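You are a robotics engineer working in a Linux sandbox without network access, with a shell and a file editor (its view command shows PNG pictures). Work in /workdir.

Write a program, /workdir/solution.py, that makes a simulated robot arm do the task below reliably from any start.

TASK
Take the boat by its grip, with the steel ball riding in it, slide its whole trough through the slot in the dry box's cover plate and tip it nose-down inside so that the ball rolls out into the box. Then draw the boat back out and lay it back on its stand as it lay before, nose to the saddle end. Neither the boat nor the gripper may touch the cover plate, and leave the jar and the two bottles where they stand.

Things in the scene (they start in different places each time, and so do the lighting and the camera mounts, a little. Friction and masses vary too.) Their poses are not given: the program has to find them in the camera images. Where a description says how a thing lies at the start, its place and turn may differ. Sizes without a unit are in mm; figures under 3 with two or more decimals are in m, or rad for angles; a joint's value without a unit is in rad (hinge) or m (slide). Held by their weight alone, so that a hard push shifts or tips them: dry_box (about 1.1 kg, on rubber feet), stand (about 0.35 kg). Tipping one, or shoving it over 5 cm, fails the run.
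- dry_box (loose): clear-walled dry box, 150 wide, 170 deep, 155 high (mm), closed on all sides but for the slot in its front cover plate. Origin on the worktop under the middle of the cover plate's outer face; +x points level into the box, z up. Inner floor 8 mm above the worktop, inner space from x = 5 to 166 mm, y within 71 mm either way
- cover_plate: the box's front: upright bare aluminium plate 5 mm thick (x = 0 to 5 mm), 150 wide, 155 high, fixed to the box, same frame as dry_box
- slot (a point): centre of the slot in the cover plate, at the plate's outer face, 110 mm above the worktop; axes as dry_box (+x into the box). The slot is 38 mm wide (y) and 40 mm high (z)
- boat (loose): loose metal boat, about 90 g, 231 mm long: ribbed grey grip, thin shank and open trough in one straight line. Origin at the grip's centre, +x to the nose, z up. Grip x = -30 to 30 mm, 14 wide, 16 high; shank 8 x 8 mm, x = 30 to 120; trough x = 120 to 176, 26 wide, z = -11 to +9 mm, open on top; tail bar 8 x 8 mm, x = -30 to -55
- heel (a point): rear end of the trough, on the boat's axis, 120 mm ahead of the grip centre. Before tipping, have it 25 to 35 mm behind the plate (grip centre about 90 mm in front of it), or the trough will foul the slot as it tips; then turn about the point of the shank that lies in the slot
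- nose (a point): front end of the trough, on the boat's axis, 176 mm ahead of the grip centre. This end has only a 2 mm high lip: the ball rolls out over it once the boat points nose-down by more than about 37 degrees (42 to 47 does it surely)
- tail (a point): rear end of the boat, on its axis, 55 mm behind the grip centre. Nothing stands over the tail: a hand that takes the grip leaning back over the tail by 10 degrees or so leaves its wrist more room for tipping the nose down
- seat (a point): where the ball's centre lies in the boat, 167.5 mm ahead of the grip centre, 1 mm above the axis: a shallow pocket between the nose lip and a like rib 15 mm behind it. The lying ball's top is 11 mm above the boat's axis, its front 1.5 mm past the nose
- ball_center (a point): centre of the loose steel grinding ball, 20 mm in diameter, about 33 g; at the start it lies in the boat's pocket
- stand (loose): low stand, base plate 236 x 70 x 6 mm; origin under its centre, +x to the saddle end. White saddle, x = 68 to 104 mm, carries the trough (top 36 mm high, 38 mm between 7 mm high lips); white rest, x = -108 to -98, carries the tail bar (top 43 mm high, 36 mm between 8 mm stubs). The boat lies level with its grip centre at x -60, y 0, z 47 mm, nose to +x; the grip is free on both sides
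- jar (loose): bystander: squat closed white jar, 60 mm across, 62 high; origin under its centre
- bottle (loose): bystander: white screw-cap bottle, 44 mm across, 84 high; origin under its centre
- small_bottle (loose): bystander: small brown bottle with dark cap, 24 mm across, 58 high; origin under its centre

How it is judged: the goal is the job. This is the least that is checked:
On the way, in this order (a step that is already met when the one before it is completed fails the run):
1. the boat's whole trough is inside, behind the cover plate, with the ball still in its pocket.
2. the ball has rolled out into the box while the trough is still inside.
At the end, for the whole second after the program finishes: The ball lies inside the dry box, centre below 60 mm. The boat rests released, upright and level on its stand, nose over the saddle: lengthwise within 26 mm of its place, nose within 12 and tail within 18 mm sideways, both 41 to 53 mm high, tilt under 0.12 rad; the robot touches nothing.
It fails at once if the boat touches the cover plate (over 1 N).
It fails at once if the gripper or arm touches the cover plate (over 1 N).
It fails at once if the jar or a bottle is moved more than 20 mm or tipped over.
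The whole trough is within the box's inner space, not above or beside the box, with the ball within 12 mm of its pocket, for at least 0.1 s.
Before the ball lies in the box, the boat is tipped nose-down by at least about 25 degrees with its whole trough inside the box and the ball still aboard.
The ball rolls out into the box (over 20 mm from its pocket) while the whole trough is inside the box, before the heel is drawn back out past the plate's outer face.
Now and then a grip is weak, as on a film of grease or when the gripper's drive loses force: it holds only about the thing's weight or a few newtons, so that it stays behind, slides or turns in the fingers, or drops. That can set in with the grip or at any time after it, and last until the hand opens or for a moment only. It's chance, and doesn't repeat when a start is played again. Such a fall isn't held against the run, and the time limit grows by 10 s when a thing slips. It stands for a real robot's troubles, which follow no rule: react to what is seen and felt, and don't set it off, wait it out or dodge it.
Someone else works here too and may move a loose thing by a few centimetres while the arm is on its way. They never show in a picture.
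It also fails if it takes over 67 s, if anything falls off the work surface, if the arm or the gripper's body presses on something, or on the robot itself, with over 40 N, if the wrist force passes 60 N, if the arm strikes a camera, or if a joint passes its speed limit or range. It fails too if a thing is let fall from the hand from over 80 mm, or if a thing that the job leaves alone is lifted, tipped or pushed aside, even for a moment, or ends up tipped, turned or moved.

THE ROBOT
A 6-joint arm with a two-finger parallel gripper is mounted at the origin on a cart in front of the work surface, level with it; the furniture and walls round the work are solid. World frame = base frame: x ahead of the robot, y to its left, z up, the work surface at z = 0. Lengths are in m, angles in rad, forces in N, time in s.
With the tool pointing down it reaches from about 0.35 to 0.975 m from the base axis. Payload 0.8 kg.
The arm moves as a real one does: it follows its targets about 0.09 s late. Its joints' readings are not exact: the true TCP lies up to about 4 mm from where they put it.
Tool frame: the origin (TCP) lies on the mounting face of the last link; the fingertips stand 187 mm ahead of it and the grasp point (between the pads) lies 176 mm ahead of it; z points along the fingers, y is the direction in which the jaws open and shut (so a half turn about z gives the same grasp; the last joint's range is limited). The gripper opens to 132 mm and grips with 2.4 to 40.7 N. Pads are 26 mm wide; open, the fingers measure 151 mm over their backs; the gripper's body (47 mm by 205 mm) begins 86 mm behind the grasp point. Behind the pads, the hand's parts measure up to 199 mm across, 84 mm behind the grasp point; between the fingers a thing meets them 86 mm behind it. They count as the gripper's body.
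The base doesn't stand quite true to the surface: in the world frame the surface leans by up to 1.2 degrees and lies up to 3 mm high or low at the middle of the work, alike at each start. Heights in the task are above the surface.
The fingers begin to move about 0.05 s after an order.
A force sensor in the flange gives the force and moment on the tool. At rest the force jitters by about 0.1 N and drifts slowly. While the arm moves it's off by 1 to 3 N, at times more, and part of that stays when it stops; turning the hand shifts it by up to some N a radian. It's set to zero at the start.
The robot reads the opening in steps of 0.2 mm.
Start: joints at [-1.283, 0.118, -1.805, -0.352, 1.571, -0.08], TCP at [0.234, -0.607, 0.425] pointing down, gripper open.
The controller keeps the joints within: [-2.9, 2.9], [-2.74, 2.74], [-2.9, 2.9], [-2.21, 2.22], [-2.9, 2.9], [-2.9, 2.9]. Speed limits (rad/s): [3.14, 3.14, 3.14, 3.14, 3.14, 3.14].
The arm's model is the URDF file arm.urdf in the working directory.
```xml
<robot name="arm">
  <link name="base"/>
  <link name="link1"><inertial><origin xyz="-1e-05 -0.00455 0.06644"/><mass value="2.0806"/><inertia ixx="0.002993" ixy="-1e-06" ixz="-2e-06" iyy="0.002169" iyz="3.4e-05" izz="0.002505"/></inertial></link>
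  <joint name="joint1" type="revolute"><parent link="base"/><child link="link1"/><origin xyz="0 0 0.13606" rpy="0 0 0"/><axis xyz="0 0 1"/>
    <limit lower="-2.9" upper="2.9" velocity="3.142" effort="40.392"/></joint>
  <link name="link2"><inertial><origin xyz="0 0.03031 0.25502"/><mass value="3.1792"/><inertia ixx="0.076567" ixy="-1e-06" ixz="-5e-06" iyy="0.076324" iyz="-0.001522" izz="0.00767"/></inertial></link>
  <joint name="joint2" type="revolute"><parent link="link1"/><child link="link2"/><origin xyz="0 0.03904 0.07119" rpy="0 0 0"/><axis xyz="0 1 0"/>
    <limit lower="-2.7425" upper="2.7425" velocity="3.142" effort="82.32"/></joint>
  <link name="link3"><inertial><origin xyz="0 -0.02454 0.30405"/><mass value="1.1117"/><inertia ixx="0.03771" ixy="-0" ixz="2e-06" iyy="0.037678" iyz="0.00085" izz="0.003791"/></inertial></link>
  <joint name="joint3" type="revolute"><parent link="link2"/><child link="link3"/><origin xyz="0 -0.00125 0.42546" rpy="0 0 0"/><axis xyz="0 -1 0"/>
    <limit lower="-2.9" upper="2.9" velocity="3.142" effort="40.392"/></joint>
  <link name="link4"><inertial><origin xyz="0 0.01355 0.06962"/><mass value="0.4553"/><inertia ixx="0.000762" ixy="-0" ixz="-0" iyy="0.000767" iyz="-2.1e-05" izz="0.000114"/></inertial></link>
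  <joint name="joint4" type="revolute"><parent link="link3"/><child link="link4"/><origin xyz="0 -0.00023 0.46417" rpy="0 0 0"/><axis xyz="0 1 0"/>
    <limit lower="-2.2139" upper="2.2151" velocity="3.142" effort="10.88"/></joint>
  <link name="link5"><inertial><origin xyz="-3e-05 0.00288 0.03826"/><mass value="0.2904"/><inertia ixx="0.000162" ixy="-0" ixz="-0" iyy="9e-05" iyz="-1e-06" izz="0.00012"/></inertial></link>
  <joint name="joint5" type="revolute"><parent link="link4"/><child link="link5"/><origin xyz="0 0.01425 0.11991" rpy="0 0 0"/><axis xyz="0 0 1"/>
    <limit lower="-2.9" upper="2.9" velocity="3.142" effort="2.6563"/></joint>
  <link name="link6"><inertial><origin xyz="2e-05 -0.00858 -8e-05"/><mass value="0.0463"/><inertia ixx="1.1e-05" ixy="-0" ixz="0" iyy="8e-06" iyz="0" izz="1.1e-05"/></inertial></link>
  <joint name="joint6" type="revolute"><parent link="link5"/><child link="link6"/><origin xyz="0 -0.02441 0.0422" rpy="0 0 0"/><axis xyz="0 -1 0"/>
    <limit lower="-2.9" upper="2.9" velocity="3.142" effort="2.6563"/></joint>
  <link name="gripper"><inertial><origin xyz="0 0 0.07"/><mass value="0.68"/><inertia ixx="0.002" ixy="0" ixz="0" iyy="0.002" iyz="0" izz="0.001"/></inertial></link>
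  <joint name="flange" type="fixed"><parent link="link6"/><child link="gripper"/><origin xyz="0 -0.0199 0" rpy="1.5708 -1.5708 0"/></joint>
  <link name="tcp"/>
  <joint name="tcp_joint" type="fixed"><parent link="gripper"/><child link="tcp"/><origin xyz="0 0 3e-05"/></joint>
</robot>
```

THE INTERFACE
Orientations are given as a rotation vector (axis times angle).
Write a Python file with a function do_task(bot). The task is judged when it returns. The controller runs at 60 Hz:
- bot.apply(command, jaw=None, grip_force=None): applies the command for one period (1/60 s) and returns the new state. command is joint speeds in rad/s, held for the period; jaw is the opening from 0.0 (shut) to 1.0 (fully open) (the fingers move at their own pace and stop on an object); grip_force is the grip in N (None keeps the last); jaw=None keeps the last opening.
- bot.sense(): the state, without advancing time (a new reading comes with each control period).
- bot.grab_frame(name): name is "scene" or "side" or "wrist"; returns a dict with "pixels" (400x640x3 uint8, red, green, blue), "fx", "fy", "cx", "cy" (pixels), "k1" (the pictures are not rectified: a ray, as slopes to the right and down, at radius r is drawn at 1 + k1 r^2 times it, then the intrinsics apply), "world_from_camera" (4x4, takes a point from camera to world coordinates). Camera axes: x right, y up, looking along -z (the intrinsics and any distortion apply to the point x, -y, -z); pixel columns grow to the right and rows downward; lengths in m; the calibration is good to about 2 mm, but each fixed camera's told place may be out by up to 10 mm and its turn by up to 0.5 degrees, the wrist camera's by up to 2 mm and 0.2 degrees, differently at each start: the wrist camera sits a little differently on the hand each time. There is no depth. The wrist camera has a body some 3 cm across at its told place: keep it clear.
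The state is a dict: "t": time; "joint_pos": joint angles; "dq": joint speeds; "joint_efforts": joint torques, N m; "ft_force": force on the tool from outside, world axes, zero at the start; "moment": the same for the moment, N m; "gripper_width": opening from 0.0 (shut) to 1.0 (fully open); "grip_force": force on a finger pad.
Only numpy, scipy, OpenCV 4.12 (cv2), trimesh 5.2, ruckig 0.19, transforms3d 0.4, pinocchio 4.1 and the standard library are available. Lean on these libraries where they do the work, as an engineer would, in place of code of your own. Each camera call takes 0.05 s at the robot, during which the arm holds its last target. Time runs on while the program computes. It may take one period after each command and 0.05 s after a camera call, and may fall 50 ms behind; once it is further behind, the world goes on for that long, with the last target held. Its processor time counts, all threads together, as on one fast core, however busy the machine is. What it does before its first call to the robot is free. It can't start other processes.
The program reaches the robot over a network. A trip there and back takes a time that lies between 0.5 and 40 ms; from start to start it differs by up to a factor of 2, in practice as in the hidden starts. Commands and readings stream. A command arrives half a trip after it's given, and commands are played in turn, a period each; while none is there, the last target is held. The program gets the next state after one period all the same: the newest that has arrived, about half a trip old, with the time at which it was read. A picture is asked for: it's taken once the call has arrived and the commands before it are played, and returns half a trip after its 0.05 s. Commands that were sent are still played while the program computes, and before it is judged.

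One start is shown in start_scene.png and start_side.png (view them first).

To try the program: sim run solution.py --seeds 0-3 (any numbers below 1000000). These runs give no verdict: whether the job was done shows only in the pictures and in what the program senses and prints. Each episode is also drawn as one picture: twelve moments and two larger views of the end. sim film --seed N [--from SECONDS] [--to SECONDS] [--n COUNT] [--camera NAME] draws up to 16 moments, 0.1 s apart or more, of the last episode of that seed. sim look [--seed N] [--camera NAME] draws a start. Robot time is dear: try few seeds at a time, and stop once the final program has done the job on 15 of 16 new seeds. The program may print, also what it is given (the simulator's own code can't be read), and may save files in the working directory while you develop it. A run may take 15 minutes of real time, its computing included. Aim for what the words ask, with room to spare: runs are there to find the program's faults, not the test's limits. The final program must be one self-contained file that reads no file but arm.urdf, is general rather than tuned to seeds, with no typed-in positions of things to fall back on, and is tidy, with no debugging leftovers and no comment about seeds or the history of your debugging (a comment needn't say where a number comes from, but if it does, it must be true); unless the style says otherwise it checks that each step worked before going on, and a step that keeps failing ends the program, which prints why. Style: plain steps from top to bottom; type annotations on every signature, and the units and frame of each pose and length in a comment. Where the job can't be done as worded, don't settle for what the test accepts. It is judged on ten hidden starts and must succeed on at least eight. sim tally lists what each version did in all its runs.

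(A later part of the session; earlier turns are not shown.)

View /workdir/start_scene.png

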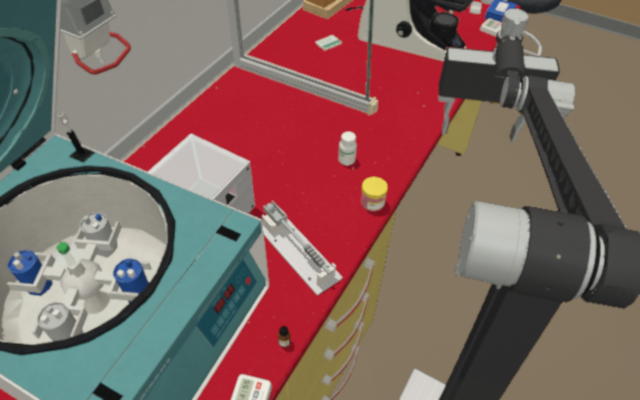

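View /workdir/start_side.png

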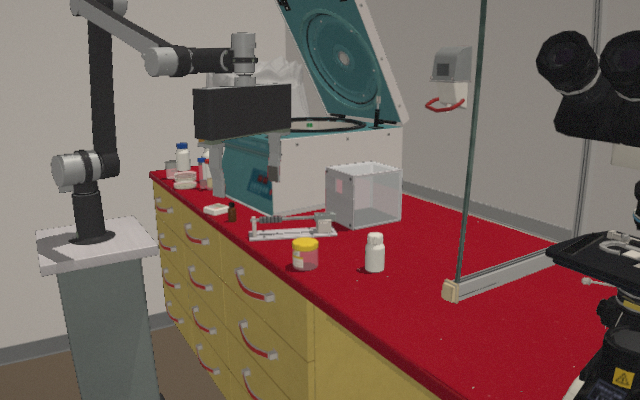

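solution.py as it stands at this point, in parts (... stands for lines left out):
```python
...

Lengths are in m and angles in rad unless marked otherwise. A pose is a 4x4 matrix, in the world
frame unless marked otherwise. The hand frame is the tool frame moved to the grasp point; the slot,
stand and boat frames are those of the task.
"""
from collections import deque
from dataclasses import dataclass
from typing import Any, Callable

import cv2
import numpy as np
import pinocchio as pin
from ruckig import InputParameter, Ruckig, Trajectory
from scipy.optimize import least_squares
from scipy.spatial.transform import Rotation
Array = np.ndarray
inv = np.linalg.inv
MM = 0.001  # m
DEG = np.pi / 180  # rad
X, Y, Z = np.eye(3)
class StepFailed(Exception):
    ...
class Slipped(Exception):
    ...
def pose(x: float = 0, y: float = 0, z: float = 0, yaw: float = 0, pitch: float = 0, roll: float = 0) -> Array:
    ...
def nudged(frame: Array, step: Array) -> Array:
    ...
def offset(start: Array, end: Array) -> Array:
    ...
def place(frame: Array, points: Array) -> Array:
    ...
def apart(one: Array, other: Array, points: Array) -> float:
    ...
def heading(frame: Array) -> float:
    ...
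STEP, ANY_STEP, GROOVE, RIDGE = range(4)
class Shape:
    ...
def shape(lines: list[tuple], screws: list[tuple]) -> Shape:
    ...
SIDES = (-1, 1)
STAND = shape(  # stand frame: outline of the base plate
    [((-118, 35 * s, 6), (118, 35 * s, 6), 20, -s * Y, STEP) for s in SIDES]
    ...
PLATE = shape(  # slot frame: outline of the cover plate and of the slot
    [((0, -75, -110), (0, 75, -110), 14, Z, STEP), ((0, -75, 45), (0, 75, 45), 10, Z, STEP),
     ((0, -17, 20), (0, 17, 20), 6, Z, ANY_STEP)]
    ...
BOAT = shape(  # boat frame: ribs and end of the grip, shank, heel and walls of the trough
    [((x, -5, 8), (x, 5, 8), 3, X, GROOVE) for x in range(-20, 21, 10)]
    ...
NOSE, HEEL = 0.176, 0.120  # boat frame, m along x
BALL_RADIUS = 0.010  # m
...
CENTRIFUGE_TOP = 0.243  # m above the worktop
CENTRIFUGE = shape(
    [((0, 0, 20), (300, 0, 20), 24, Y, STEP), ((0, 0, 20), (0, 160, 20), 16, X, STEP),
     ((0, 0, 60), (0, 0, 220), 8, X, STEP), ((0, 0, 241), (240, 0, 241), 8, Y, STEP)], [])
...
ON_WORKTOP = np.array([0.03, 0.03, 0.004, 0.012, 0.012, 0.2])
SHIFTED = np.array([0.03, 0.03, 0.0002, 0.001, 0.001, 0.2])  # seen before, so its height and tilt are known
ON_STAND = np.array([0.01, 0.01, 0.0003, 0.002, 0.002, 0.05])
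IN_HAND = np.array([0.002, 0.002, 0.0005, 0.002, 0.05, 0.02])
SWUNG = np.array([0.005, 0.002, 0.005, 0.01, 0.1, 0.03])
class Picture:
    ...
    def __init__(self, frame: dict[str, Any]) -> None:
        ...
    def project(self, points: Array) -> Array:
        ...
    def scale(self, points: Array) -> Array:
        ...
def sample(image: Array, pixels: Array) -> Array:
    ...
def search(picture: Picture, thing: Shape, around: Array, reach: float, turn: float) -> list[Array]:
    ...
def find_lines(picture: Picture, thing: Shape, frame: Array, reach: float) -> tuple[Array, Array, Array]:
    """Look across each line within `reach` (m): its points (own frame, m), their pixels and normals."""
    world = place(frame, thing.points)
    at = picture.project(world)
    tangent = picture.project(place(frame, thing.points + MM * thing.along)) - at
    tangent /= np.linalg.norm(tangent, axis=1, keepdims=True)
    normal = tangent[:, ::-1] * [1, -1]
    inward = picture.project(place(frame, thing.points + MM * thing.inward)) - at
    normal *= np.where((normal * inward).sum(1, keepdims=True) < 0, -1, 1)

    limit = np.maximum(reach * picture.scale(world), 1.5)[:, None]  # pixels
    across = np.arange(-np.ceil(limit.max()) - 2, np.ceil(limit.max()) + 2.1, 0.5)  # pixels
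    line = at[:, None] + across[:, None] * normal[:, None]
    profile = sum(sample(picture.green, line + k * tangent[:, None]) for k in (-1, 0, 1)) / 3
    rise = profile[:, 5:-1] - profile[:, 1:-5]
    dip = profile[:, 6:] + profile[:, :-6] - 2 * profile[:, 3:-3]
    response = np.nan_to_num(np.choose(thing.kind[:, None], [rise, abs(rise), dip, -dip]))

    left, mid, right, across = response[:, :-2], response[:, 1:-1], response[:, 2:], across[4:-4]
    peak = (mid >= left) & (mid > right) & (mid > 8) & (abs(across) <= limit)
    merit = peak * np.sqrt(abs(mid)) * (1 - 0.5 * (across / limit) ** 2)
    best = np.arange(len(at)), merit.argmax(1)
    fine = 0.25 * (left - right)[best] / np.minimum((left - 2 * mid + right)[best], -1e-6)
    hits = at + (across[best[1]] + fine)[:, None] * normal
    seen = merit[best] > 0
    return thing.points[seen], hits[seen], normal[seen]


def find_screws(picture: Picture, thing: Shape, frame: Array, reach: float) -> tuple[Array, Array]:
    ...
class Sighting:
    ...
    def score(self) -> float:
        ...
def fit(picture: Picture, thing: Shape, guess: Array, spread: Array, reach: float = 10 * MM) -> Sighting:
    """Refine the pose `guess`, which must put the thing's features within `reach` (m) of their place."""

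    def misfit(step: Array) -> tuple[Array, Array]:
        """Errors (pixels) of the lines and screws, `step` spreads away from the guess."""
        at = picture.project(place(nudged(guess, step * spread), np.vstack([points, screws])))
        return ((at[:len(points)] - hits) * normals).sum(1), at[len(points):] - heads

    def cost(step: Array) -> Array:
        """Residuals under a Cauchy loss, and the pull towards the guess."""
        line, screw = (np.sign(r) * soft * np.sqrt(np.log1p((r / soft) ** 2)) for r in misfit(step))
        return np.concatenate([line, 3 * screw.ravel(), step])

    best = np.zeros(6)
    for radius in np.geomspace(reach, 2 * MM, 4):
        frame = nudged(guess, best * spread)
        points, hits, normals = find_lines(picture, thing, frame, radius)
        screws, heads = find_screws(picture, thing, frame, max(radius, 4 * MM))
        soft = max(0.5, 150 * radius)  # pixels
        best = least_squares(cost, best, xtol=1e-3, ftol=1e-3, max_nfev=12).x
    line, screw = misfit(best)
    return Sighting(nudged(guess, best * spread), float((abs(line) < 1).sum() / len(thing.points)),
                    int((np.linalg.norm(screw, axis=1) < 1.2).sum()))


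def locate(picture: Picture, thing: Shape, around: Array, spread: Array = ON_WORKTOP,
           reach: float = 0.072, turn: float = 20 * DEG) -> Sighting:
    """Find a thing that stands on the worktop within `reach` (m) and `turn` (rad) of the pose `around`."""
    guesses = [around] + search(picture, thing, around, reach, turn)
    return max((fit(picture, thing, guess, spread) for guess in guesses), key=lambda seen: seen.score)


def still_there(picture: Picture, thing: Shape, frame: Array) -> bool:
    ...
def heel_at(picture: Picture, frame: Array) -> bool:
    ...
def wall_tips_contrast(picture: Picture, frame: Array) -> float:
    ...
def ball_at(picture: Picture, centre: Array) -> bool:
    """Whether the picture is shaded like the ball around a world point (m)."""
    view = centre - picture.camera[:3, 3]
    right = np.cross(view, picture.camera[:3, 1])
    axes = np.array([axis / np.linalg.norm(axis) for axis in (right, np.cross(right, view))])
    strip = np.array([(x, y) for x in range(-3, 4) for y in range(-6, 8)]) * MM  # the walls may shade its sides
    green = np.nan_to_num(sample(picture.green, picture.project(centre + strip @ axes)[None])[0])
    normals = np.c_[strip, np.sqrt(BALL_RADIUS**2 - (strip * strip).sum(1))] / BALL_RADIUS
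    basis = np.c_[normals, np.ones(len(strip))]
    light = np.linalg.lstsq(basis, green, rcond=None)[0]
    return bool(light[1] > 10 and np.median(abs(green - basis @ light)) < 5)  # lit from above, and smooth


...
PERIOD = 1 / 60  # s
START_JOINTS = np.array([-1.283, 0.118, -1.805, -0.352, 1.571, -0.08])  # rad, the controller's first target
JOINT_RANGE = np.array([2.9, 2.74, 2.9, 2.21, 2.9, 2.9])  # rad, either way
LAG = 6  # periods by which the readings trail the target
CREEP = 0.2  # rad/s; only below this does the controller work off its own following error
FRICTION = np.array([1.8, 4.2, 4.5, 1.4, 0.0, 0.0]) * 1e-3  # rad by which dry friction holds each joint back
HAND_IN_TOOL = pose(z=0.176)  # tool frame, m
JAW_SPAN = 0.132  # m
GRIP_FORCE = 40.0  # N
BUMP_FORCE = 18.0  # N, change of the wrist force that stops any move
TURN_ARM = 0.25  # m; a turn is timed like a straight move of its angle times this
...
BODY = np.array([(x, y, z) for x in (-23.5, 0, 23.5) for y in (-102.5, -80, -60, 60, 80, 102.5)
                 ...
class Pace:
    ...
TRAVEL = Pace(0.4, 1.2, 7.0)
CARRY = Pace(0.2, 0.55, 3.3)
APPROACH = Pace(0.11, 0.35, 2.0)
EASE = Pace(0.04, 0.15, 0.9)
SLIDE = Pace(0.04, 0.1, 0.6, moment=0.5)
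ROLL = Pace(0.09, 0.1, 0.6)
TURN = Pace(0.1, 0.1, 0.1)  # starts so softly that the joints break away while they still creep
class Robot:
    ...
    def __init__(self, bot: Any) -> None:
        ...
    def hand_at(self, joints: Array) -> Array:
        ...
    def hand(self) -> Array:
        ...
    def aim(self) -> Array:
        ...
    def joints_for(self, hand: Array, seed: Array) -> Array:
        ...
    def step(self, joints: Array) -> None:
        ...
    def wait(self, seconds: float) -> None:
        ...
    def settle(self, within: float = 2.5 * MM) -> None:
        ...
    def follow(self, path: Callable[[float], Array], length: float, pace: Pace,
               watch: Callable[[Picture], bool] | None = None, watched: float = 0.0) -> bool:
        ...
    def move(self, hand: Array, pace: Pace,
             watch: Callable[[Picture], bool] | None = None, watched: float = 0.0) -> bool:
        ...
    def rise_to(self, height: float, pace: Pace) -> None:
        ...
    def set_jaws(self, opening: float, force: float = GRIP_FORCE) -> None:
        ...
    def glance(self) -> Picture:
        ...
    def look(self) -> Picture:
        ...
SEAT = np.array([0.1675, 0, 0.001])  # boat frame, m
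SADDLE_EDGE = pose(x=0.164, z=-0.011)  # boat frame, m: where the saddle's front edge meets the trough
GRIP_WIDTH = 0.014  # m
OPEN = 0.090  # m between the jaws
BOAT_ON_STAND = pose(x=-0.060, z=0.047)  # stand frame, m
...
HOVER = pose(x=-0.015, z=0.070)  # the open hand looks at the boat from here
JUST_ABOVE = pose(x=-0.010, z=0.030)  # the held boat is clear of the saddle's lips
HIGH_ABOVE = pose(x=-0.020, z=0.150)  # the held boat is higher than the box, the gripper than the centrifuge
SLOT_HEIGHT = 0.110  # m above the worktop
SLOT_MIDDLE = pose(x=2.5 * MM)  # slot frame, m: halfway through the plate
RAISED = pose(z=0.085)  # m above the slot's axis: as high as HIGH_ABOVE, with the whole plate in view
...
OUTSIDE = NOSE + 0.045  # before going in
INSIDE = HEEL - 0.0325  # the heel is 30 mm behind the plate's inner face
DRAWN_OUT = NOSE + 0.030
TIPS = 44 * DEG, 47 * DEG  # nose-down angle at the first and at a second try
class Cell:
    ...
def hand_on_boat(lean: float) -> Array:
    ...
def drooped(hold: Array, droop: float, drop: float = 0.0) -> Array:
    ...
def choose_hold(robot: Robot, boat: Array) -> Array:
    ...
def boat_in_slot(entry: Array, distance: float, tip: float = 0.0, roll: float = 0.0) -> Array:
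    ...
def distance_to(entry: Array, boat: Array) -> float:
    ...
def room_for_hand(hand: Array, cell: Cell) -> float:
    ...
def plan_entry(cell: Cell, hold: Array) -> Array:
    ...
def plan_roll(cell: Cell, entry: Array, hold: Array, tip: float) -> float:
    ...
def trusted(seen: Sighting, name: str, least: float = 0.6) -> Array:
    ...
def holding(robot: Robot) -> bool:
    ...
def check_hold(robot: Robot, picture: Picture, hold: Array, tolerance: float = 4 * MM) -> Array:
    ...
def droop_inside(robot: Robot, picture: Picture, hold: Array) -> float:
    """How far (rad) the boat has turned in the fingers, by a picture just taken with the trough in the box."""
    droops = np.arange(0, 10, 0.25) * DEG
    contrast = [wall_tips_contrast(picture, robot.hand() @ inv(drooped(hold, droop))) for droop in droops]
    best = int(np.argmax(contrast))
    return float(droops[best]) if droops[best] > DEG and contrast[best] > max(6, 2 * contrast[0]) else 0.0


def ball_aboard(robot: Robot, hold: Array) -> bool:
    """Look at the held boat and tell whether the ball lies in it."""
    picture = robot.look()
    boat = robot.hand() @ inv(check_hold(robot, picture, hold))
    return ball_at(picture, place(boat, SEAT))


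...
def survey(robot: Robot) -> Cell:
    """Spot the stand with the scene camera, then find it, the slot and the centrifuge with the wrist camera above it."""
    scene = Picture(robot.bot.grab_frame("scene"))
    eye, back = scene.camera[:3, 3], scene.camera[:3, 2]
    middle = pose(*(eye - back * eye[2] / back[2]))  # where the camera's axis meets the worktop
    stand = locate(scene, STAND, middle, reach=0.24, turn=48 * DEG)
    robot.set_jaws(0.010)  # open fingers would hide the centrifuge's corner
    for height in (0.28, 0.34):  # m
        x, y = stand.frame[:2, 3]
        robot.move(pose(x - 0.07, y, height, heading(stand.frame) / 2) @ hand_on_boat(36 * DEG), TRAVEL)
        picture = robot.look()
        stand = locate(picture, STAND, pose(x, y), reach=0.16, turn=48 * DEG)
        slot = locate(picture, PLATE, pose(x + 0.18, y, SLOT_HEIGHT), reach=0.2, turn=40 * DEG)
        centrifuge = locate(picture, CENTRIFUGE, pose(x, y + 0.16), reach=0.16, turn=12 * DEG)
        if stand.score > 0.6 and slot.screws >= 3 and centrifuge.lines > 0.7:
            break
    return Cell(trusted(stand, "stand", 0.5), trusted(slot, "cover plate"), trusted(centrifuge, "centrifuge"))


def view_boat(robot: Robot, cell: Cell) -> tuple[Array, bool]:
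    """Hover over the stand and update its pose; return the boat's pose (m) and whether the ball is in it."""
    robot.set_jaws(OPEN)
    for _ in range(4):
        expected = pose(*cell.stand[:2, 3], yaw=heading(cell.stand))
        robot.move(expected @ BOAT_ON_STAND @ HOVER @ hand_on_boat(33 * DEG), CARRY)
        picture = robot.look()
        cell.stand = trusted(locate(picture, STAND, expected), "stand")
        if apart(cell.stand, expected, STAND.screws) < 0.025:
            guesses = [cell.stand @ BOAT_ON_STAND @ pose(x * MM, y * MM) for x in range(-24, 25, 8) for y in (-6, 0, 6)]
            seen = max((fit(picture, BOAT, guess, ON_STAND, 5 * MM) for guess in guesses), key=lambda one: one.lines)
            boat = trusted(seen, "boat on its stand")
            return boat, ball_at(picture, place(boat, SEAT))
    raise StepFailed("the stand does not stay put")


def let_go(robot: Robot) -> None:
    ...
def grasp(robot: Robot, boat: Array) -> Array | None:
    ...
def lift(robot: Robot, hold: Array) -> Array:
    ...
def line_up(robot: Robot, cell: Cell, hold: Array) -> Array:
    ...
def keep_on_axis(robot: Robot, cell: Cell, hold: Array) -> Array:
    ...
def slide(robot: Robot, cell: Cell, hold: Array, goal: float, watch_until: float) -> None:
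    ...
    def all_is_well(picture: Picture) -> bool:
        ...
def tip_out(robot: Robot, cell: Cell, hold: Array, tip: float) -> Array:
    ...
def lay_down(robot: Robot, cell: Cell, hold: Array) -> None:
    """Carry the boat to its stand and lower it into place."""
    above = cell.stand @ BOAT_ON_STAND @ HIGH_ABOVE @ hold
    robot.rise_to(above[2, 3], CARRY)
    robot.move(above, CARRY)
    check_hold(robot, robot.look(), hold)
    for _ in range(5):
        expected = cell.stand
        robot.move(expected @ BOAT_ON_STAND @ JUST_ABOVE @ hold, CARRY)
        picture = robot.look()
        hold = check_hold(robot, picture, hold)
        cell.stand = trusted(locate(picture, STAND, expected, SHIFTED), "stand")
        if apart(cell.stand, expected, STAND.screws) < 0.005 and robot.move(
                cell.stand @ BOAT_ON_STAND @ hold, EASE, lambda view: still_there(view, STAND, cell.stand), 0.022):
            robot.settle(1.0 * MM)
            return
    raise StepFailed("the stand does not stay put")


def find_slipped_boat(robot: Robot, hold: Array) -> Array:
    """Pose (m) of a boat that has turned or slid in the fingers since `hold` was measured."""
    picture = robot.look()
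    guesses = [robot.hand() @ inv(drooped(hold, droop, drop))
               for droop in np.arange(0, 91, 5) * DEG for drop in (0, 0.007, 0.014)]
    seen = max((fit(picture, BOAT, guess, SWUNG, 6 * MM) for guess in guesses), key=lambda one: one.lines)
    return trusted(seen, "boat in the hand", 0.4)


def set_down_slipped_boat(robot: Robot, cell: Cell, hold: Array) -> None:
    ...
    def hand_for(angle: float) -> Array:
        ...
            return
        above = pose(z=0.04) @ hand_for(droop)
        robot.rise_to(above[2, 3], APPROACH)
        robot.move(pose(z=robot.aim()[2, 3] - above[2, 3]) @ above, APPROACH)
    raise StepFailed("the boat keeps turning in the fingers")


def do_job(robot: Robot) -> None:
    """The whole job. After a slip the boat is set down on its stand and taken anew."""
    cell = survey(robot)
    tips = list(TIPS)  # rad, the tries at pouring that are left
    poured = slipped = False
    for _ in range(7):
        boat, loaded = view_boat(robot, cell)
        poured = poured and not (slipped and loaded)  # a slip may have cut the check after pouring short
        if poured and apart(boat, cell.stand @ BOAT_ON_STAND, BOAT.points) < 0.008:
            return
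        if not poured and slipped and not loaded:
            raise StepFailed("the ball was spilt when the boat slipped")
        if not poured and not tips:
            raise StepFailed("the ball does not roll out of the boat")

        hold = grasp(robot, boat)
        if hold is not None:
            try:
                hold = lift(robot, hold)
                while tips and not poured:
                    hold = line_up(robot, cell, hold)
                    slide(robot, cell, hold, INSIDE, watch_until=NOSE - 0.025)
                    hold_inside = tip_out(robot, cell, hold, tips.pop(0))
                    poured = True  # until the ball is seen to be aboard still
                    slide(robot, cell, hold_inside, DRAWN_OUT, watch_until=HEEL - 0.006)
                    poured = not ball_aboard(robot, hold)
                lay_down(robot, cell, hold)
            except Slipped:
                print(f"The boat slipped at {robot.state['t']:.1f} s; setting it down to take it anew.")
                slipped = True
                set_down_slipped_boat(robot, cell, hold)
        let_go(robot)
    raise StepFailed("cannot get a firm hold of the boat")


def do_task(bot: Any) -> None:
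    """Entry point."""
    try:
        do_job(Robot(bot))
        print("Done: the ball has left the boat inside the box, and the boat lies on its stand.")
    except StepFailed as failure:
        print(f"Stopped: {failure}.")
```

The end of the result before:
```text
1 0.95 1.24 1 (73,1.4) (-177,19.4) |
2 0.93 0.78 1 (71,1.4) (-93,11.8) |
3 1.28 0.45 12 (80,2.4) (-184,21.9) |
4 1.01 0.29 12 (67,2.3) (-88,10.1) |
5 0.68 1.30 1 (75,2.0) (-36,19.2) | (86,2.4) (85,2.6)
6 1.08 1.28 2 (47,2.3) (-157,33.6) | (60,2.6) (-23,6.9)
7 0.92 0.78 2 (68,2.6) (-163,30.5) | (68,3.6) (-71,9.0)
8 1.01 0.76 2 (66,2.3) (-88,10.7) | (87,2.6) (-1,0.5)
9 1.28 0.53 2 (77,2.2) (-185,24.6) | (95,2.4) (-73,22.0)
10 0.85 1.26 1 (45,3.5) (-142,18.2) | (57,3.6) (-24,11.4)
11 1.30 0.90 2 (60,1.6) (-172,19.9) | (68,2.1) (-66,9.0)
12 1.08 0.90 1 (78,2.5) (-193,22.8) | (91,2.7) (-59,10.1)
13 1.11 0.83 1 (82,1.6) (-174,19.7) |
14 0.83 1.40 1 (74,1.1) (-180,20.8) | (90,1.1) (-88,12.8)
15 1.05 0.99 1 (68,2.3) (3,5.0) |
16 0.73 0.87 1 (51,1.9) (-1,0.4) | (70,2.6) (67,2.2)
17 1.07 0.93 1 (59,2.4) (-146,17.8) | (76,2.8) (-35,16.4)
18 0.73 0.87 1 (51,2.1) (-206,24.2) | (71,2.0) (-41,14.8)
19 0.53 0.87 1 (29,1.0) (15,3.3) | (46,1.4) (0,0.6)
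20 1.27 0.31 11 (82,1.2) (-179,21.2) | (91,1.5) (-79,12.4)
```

```bash
cd /workdir; python3 - <<'E'
s=open('solution.py').read()
def rep(a,b):
    global s
    assert a in s,a
    s=s.replace(a,b)
def between(a,b,new):
    global s
    i=s.index(a); j=s.index(b,i); s=s[:i]+new+s[j:]
rep('light[1] > 10','light[1] > 20')
rep('''        stand = locate(picture, STAND, pose(x, y), reach=0.16, turn=48 * DEG)
''','''        if stand.score < 0.8:
            stand = best([stand, locate(picture, STAND, pose(x, y), reach=0.16, turn=48 * DEG)])
''')
rep('''def fit(''','''def best(sightings: Iterable[Sighting]) -> Sighting:
    """The sighting with most support."""
    return max(sightings, key=lambda seen: seen.score)


def fit(''')
rep('from typing import Any, Callable','from typing import Any, Callable, Iterable')
rep('max((fit(picture, thing, guess, spread) for guess in guesses), key=lambda seen: seen.score)','best(fit(picture, thing, guess, spread) for guess in guesses)')
rep('''    seen = max((fit(picture, BOAT, guess, SWUNG, 6 * MM) for guess in guesses), key=lambda one: one.lines)
    return trusted(seen, "boat in the hand", 0.4)''','''    return trusted(best(fit(picture, BOAT, guess, SWUNG, 6 * MM) for guess in guesses), "boat in the hand", 0.4)''')
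between('            seen = max((fit(picture, BOAT, guess, ON_STAND','    raise StepFailed("the stand does','''            return trusted(best(fit(picture, BOAT, guess, ON_STAND, 5 * MM) for guess in guesses), "boat on its stand")
''')
rep('''-> tuple[Array, bool]:
    """Hover over the stand and update its pose; return the boat's pose (m) and whether the ball is in it."""''','''-> Array:
    """Hover over the stand and update its pose; return the boat's pose (m)."""''')
# local names that would shadow best()
rep('''    best = np.arange(len(at)), merit.argmax(1)
    fine = 0.25 * (left - right)[best] / np.minimum((left - 2 * mid + right)[best], -1e-6)
    hits = at + (across[best[1]] + fine)[:, None] * normal
    seen = merit[best] > 0''','''    top = np.arange(len(at)), merit.argmax(1)
    fine = 0.25 * (left - right)[top] / np.minimum((left - 2 * mid + right)[top], -1e-6)
    hits = at + (across[top[1]] + fine)[:, None] * normal
    seen = merit[top] > 0''')
i=s.index('    best = np.zeros(6)'); j=s.index('def locate'); s=s[:i]+s[i:j].replace('best','solution')+s[j:]
i=s.index('    best = int('); j=s.index('def ball_aboard'); s=s[:i]+s[i:j].replace('best','top')+s[j:]
between('def do_job','def do_task','''def pour(robot: Robot, cell: Cell, hold: Array, tip: float) -> None:
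    """Slide the lined-up trough into the box, tip it by `tip` (rad) and draw it out again."""
    slide(robot, cell, hold, INSIDE, watch_until=NOSE - 0.025)
    hold = tip_out(robot, cell, hold, tip)
    slide(robot, cell, hold, DRAWN_OUT, watch_until=HEEL - 0.006)


def do_job(robot: Robot) -> None:
    """The whole job. After a slip the boat is set down on its stand and taken anew."""
    cell = survey(robot)
    tips = list(TIPS)  # rad, the tries at pouring that are left
    poured = slipped = spilt = False
    for _ in range(7):
        boat = view_boat(robot, cell)
        if poured and apart(boat, cell.stand @ BOAT_ON_STAND, BOAT.points) < 0.008:
            return
        if spilt:
            raise StepFailed("the ball was spilt when the boat slipped")
        if not poured and not tips:
            raise StepFailed("the ball does not roll out of the boat")

        hold = grasp(robot, boat)
        if hold is not None:
            try:
                hold = lift(robot, hold)
                spilt = slipped and not poured and not ball_aboard(robot, hold)
                while tips and not poured and not spilt:
                    hold = line_up(robot, cell, hold)
                    pour(robot, cell, hold, tips[0])
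                    del tips[0]
                    poured = True  # stands if a slip cuts the next check short
                    poured = not ball_aboard(robot, hold)
                lay_down(robot, cell, hold)
            except Slipped:
                print(f"The boat slipped at {robot.state['t']:.1f} s; setting it down to take it anew.")
                slipped = True
                set_down_slipped_boat(robot, cell, hold)
        let_go(robot)
    raise StepFailed("cannot get a firm hold of the boat")


''')
open('solution.py','w').write(s)
E
awk 'length>120' solution.py; cat solution.py | sed -n '/^# -* planning/,$p'
```

```text
    points = np.array([[(x, y * s, 9) for s in SIDES for x in (171, 172.5, 174, 178, 179.5, 181)] for y in (12.2, 15.5)])
    """The hold (m) after the boat has turned nose-down by `droop` (rad) between the pads and slid down by `drop` (m)."""
    """Spot the stand with the scene camera, then find it, the slot and the centrifuge with the wrist camera above it."""
# ---------------------------------------------------------------- planning
# Throughout, `hold` is the pose of the hand in the boat frame (m), so that hand = boat @ hold.

SEAT = np.array([0.1675, 0, 0.001])  # boat frame, m
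SADDLE_EDGE = pose(x=0.164, z=-0.011)  # boat frame, m: where the saddle's front edge meets the trough
GRIP_WIDTH = 0.014  # m
OPEN = 0.090  # m between the jaws
BOAT_ON_STAND = pose(x=-0.060, z=0.047)  # stand frame, m
# Stations over the boat's place, in the frame of the lying boat (m).
HOVER = pose(x=-0.015, z=0.070)  # the open hand looks at the boat from here
JUST_ABOVE = pose(x=-0.010, z=0.030)  # the held boat is clear of the saddle's lips
HIGH_ABOVE = pose(x=-0.020, z=0.150)  # the held boat is higher than the box, the gripper than the centrifuge
SLOT_HEIGHT = 0.110  # m above the worktop
SLOT_MIDDLE = pose(x=2.5 * MM)  # slot frame, m: halfway through the plate
RAISED = pose(z=0.085)  # m above the slot's axis: as high as HIGH_ABOVE, with the whole plate in view
# Distances (m) from the grip centre to the slot's middle.
OUTSIDE = NOSE + 0.045  # before going in
INSIDE = HEEL - 0.0325  # the heel is 30 mm behind the plate's inner face
DRAWN_OUT = NOSE + 0.030
TIPS = 44 * DEG, 47 * DEG  # nose-down angle at the first and at a second try


@dataclass
class Cell:
    """Where things were last seen (poses, m)."""
    stand: Array
    slot: Array
    centrifuge: Array


def hand_on_boat(lean: float) -> Array:
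    """Pose of the hand in the boat frame (m) when it holds the grip, leaning back by `lean` (rad)."""
    return pose(x=-6 * MM, pitch=-lean) @ np.diag([1.0, -1.0, -1.0, 1.0])


def drooped(hold: Array, droop: float, drop: float = 0.0) -> Array:
    """The hold (m) after the boat has turned nose-down by `droop` (rad) between the pads and slid down by `drop` (m)."""
    return inv(pose(x=hold[0, 3], z=-drop, pitch=droop) @ pose(x=-hold[0, 3])) @ hold


def choose_hold(robot: Robot, boat: Array) -> Array:
    """The hold for a boat at a pose (m): leaning back as far as the wrist allows, so that the camera sees ahead."""
    for lean in np.arange(38, 19, -1) * DEG:
        if abs(robot.joints_for(boat @ hand_on_boat(lean), robot.target)[3]) < JOINT_RANGE[3] - 0.15:
            return hand_on_boat(lean)
    raise StepFailed("the boat lies where the wrist cannot take it")


def boat_in_slot(entry: Array, distance: float, tip: float = 0.0, roll: float = 0.0) -> Array:
    """Pose of the boat (m) with its grip centre `distance` (m) short of the pose `entry`, turned about it (rad)."""
    return entry @ pose(pitch=tip, roll=roll) @ pose(x=-distance)


def distance_to(entry: Array, boat: Array) -> float:
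    """How far (m) the grip centre of a boat is short of the pose `entry`."""
    return float(-(inv(entry) @ boat)[0, 3])


def room_for_hand(hand: Array, cell: Cell) -> float:
    """Gap (m) between the gripper's body and the centrifuge, with the hand at a pose (m)."""
    x, y, z = place(inv(cell.centrifuge) @ hand, BODY).T
    return float(np.max([-x, -y, z - CENTRIFUGE_TOP], axis=0).min())


def plan_entry(cell: Cell, hold: Array) -> Array:
    """Pose (m) in the slot's middle along whose x axis the boat goes in.

    It is square to the plate unless the gripper's wide body needs it skewed to pass the centrifuge.
    """
    for skew in np.arange(0, 37, 0.5) * DEG:
        entry = cell.slot @ SLOT_MIDDLE @ pose(yaw=skew)
        wanted = np.interp(skew / DEG, [8, 20, 30], [14, 6, 2]) * MM  # m; skew costs room in the slot
        if all(room_for_hand(boat_in_slot(entry, distance) @ hold, cell) > wanted
               for distance in np.linspace(INSIDE, OUTSIDE, 12)):
            return entry
    raise StepFailed("the box stands too near the centrifuge for the gripper to pass")


def plan_roll(cell: Cell, entry: Array, hold: Array, tip: float) -> float:
    """Least roll (rad) that keeps the gripper off the centrifuge while the boat tips (rad) about the pose `entry`."""
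    for roll in np.arange(0, 27, 2) * DEG:
        if all(room_for_hand(boat_in_slot(entry, INSIDE, angle, roll) @ hold, cell) > 8 * MM
               for angle in np.linspace(0, tip, 10)):
            return roll
    raise StepFailed("the box stands too near the centrifuge to tip the boat")


# ---------------------------------------------------------------- checks

def trusted(seen: Sighting, name: str, least: float = 0.6) -> Array:
    """The pose (m) of a sighting whose score is at least `least`."""
    if seen.score < least:
        raise StepFailed(f"cannot find the {name}")
    return seen.frame


def holding(robot: Robot) -> bool:
    """Whether the jaws stand as wide as the boat's grip."""
    return abs(robot.state["gripper_width"] * JAW_SPAN - GRIP_WIDTH) < 3 * MM


def check_hold(robot: Robot, picture: Picture, hold: Array, tolerance: float = 4 * MM) -> Array:
    """The hold as a picture just taken shows it. The boat must be within `tolerance` (m) of where `hold` puts it."""
    expected = robot.hand() @ inv(hold)
    seen = fit(picture, BOAT, expected, IN_HAND, tolerance)
    if not holding(robot) or seen.lines < 0.6 or apart(seen.frame, expected, BOAT.points) > tolerance:
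        raise Slipped
    return inv(seen.frame) @ robot.hand()


def droop_inside(robot: Robot, picture: Picture, hold: Array) -> float:
    """How far (rad) the boat has turned in the fingers, by a picture just taken with the trough in the box."""
    droops = np.arange(0, 10, 0.25) * DEG
    contrast = [wall_tips_contrast(picture, robot.hand() @ inv(drooped(hold, droop))) for droop in droops]
    top = int(np.argmax(contrast))
    return float(droops[top]) if droops[top] > DEG and contrast[top] > max(6, 2 * contrast[0]) else 0.0


def ball_aboard(robot: Robot, hold: Array) -> bool:
    """Look at the held boat and tell whether the ball lies in it."""
    picture = robot.look()
    boat = robot.hand() @ inv(check_hold(robot, picture, hold))
    return ball_at(picture, place(boat, SEAT))


# ---------------------------------------------------------------- the steps

def survey(robot: Robot) -> Cell:
    """Spot the stand with the scene camera, then find it, the slot and the centrifuge with the wrist camera above it."""
    scene = Picture(robot.bot.grab_frame("scene"))
    eye, back = scene.camera[:3, 3], scene.camera[:3, 2]
    middle = pose(*(eye - back * eye[2] / back[2]))  # where the camera's axis meets the worktop
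    stand = locate(scene, STAND, middle, reach=0.24, turn=48 * DEG)
    robot.set_jaws(0.010)  # open fingers would hide the centrifuge's corner
    for height in (0.28, 0.34):  # m
        x, y = stand.frame[:2, 3]
        robot.move(pose(x - 0.07, y, height, heading(stand.frame) / 2) @ hand_on_boat(36 * DEG), TRAVEL)
        picture = robot.look()
        if stand.score < 0.8:
            stand = best([stand, locate(picture, STAND, pose(x, y), reach=0.16, turn=48 * DEG)])
        slot = locate(picture, PLATE, pose(x + 0.18, y, SLOT_HEIGHT), reach=0.2, turn=40 * DEG)
        centrifuge = locate(picture, CENTRIFUGE, pose(x, y + 0.16), reach=0.16, turn=12 * DEG)
        if stand.score > 0.6 and slot.screws >= 3 and centrifuge.lines > 0.7:
            break
    return Cell(trusted(stand, "stand", 0.5), trusted(slot, "cover plate"), trusted(centrifuge, "centrifuge"))


def view_boat(robot: Robot, cell: Cell) -> Array:
    """Hover over the stand and update its pose; return the boat's pose (m)."""
    robot.set_jaws(OPEN)
    for _ in range(4):
        expected = pose(*cell.stand[:2, 3], yaw=heading(cell.stand))
        robot.move(expected @ BOAT_ON_STAND @ HOVER @ hand_on_boat(33 * DEG), CARRY)
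        picture = robot.look()
        cell.stand = trusted(locate(picture, STAND, expected), "stand")
        if apart(cell.stand, expected, STAND.screws) < 0.025:
            guesses = [cell.stand @ BOAT_ON_STAND @ pose(x * MM, y * MM) for x in range(-24, 25, 8) for y in (-6, 0, 6)]
            return trusted(best(fit(picture, BOAT, guess, ON_STAND, 5 * MM) for guess in guesses), "boat on its stand")
    raise StepFailed("the stand does not stay put")


def let_go(robot: Robot) -> None:
    """Open the jaws and rise clear of the boat."""
    robot.set_jaws(OPEN)
    robot.wait(0.4)
    robot.move(pose(z=0.05) @ robot.aim(), CARRY)


def grasp(robot: Robot, boat: Array) -> Array | None:
    """Close the hand on the grip of the boat seen at a pose (m); return the hold, or None if it is not there."""
    robot.move(boat @ choose_hold(robot, boat), APPROACH)
    seen = fit(robot.look(), BOAT, boat, ON_STAND, 4 * MM)
    if seen.lines < 0.6 or apart(seen.frame, boat, BOAT.points) > 3 * MM:
        return None
    robot.set_jaws(0.0)
    robot.wait(0.5)
    picture = robot.look()
    seen = fit(picture, BOAT, seen.frame, ON_STAND, 5 * MM)  # the closing jaws centre the boat
    return inv(seen.frame) @ robot.hand() if holding(robot) and seen.lines > 0.6 else None


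def lift(robot: Robot, hold: Array) -> Array:
    """Lift the boat a little, see that it came along, then raise it; return the hold."""
    boat = robot.aim() @ inv(hold)
    robot.move(boat @ pose(z=0.015) @ hold, EASE)
    hold = check_hold(robot, robot.look(), hold)
    robot.move(boat @ HIGH_ABOVE @ hold, CARRY)
    return hold


def line_up(robot: Robot, cell: Cell, hold: Array) -> Array:
    """Measure the plate from close by, then bring the nose before the slot; return the hold."""
    for _ in range(4):
        expected = cell.slot
        robot.move(boat_in_slot(plan_entry(cell, hold), OUTSIDE) @ RAISED @ hold, CARRY)
        picture = robot.look()
        hold = check_hold(robot, picture, hold)
        cell.slot = trusted(locate(picture, PLATE, expected), "cover plate")
        if apart(cell.slot, expected, PLATE.screws) < 0.015:
            robot.move(boat_in_slot(plan_entry(cell, hold), OUTSIDE) @ hold, APPROACH)
            return hold
    raise StepFailed("the box does not stay put")


def keep_on_axis(robot: Robot, cell: Cell, hold: Array) -> Array:
    """Put the boat back on the slot's axis if the box has been moved or the boat has drooped; return the hold."""
    for _ in range(4):
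        picture, droop = robot.look(), 0.0
        distance = distance_to(plan_entry(cell, hold), robot.aim() @ inv(hold))
        if distance > NOSE + 0.003:
            check_hold(robot, picture, hold)
        elif not holding(robot):
            raise StepFailed("the boat has dropped from the hand in the slot")
        elif distance < HEEL - 0.020:
            droop = droop_inside(robot, picture, hold)

        if not still_there(picture, PLATE, cell.slot):
            cell.slot = trusted(locate(picture, PLATE, cell.slot, SHIFTED), "cover plate", 0.45)
        elif droop:
            print(f"The boat drooped by {droop / DEG:.1f} degrees in the box; levelling it.")
            hold = drooped(hold, droop)
        else:
            return hold

        entry, boat = plan_entry(cell, hold), robot.aim() @ inv(hold)
        distance = distance_to(entry, boat)
        if NOSE - 0.010 < distance < NOSE + 0.020:  # the nose is at the plate: back away before going sideways
            robot.move(boat @ pose(x=distance - NOSE - 0.020) @ hold, SLIDE)
            distance = NOSE + 0.020
        robot.move(boat_in_slot(entry, distance) @ hold, SLIDE)
    raise StepFailed("the boat does not stay on the slot's axis")


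def slide(robot: Robot, cell: Cell, hold: Array, goal: float, watch_until: float) -> None:
    """Slide the boat along the slot's axis, watching the plate and the boat for the first part of the way.

    `goal` and `watch_until` are distances (m) from the grip centre to the slot's middle.
    """

    def all_is_well(picture: Picture) -> bool:
        """The box has not moved, nor has the boat in the fingers, as long as the plate does not hide it."""
        boat = picture.camera @ boat_in_camera
        hidden = distance_to(entry, boat) < NOSE + 0.005
        return still_there(picture, PLATE, cell.slot) and (hidden or heel_at(picture, boat))

    for _ in range(5):
        hold = keep_on_axis(robot, cell, hold)
        entry = plan_entry(cell, hold)
        distance = distance_to(entry, robot.aim() @ inv(hold))
        boat_in_camera = inv(robot.glance().camera) @ robot.hand() @ inv(hold)  # camera frame, m
        watched = (watch_until - distance) * np.sign(goal - distance)  # m
        if robot.move(boat_in_slot(entry, goal) @ hold, SLIDE, all_is_well, watched):
            return
    raise StepFailed("the way through the slot does not stay clear")


def tip_out(robot: Robot, cell: Cell, hold: Array, tip: float) -> Array:
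    """Tip the boat nose-down by `tip` (rad) about the shank in the slot, then level it; return the hold."""
    hold = keep_on_axis(robot, cell, hold)
    entry = plan_entry(cell, hold)
    roll = plan_roll(cell, entry, hold, tip)
    robot.move(boat_in_slot(entry, INSIDE) @ hold, SLIDE)
    robot.move(boat_in_slot(entry, INSIDE, 0, roll) @ hold, ROLL)
    robot.follow(lambda s: boat_in_slot(entry, INSIDE, s * tip, roll) @ hold, TURN_ARM * tip, TURN)
    robot.wait(0.3)
    robot.follow(lambda s: boat_in_slot(entry, INSIDE, (1 - s) * tip, roll) @ hold, TURN_ARM * tip, TURN)
    robot.move(boat_in_slot(entry, INSIDE) @ hold, ROLL)
    return hold


def lay_down(robot: Robot, cell: Cell, hold: Array) -> None:
    """Carry the boat to its stand and lower it into place."""
    above = cell.stand @ BOAT_ON_STAND @ HIGH_ABOVE @ hold
    robot.rise_to(above[2, 3], CARRY)
    robot.move(above, CARRY)
    check_hold(robot, robot.look(), hold)
    for _ in range(5):
        expected = cell.stand
        robot.move(expected @ BOAT_ON_STAND @ JUST_ABOVE @ hold, CARRY)
        picture = robot.look()
        hold = check_hold(robot, picture, hold)
        cell.stand = trusted(locate(picture, STAND, expected, SHIFTED), "stand")
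        if apart(cell.stand, expected, STAND.screws) < 0.005 and robot.move(
                cell.stand @ BOAT_ON_STAND @ hold, EASE, lambda view: still_there(view, STAND, cell.stand), 0.022):
            robot.settle(1.0 * MM)
            return
    raise StepFailed("the stand does not stay put")


def find_slipped_boat(robot: Robot, hold: Array) -> Array:
    """Pose (m) of a boat that has turned or slid in the fingers since `hold` was measured."""
    picture = robot.look()
    guesses = [robot.hand() @ inv(drooped(hold, droop, drop))
               for droop in np.arange(0, 91, 5) * DEG for drop in (0, 0.007, 0.014)]
    return trusted(best(fit(picture, BOAT, guess, SWUNG, 6 * MM) for guess in guesses), "boat in the hand", 0.4)


def set_down_slipped_boat(robot: Robot, cell: Cell, hold: Array) -> None:
    """Rest the drooping trough on the saddle and lower the grip round it, so that the boat turns back level."""
    lying = cell.stand @ BOAT_ON_STAND

    def hand_for(angle: float) -> Array:
        """Pose of the hand (m) when the boat leans on the saddle's front edge, nose-down by `angle` (rad)."""
        hand = lying @ hold
        hand[:3, 3] = place(lying @ SADDLE_EDGE @ pose(pitch=angle) @ inv(SADDLE_EDGE), pads)
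        return hand

    for _ in range(4):
        if not holding(robot):
            return
        boat = find_slipped_boat(robot, hold)
        pads = (inv(boat) @ robot.hand())[:3, 3]  # boat frame, m
        droop = max(offset(robot.hand() @ inv(hold), boat)[4], 0.0)  # rad
        if np.linalg.norm((hand_for(droop) - robot.aim())[:2, 3]) < 0.015:
            robot.move(hand_for(droop), APPROACH)
            robot.set_jaws(0.0, 10.0)  # loose enough for the boat to turn without pushing the stand
            robot.follow(lambda s: hand_for((1 - s) * droop), NOSE * droop, APPROACH)
            robot.settle()
            return
        above = pose(z=0.04) @ hand_for(droop)
        robot.rise_to(above[2, 3], APPROACH)
        robot.move(pose(z=robot.aim()[2, 3] - above[2, 3]) @ above, APPROACH)
    raise StepFailed("the boat keeps turning in the fingers")


def pour(robot: Robot, cell: Cell, hold: Array, tip: float) -> None:
    """Slide the lined-up trough into the box, tip it by `tip` (rad) and draw it out again."""
    slide(robot, cell, hold, INSIDE, watch_until=NOSE - 0.025)
    hold = tip_out(robot, cell, hold, tip)
    slide(robot, cell, hold, DRAWN_OUT, watch_until=HEEL - 0.006)


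def do_job(robot: Robot) -> None:
    """The whole job. After a slip the boat is set down on its stand and taken anew."""
    cell = survey(robot)
    tips = list(TIPS)  # rad, the tries at pouring that are left
    poured = slipped = spilt = False
    for _ in range(7):
        boat = view_boat(robot, cell)
        if poured and apart(boat, cell.stand @ BOAT_ON_STAND, BOAT.points) < 0.008:
            return
        if spilt:
            raise StepFailed("the ball was spilt when the boat slipped")
        if not poured and not tips:
            raise StepFailed("the ball does not roll out of the boat")

        hold = grasp(robot, boat)
        if hold is not None:
            try:
                hold = lift(robot, hold)
                spilt = slipped and not poured and not ball_aboard(robot, hold)
                while tips and not poured and not spilt:
                    hold = line_up(robot, cell, hold)
                    pour(robot, cell, hold, tips[0])
                    del tips[0]
                    poured = True  # stands if a slip cuts the next check short
                    poured = not ball_aboard(robot, hold)
                lay_down(robot, cell, hold)
            except Slipped:
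                print(f"The boat slipped at {robot.state['t']:.1f} s; setting it down to take it anew.")
                slipped = True
                set_down_slipped_boat(robot, cell, hold)
        let_go(robot)
    raise StepFailed("cannot get a firm hold of the boat")


def do_task(bot: Any) -> None:
    """Entry point."""
    try:
        do_job(Robot(bot))
        print("Done: the ball has left the boat inside the box, and the boat lies on its stand.")
    except StepFailed as failure:
        print(f"Stopped: {failure}.")
```

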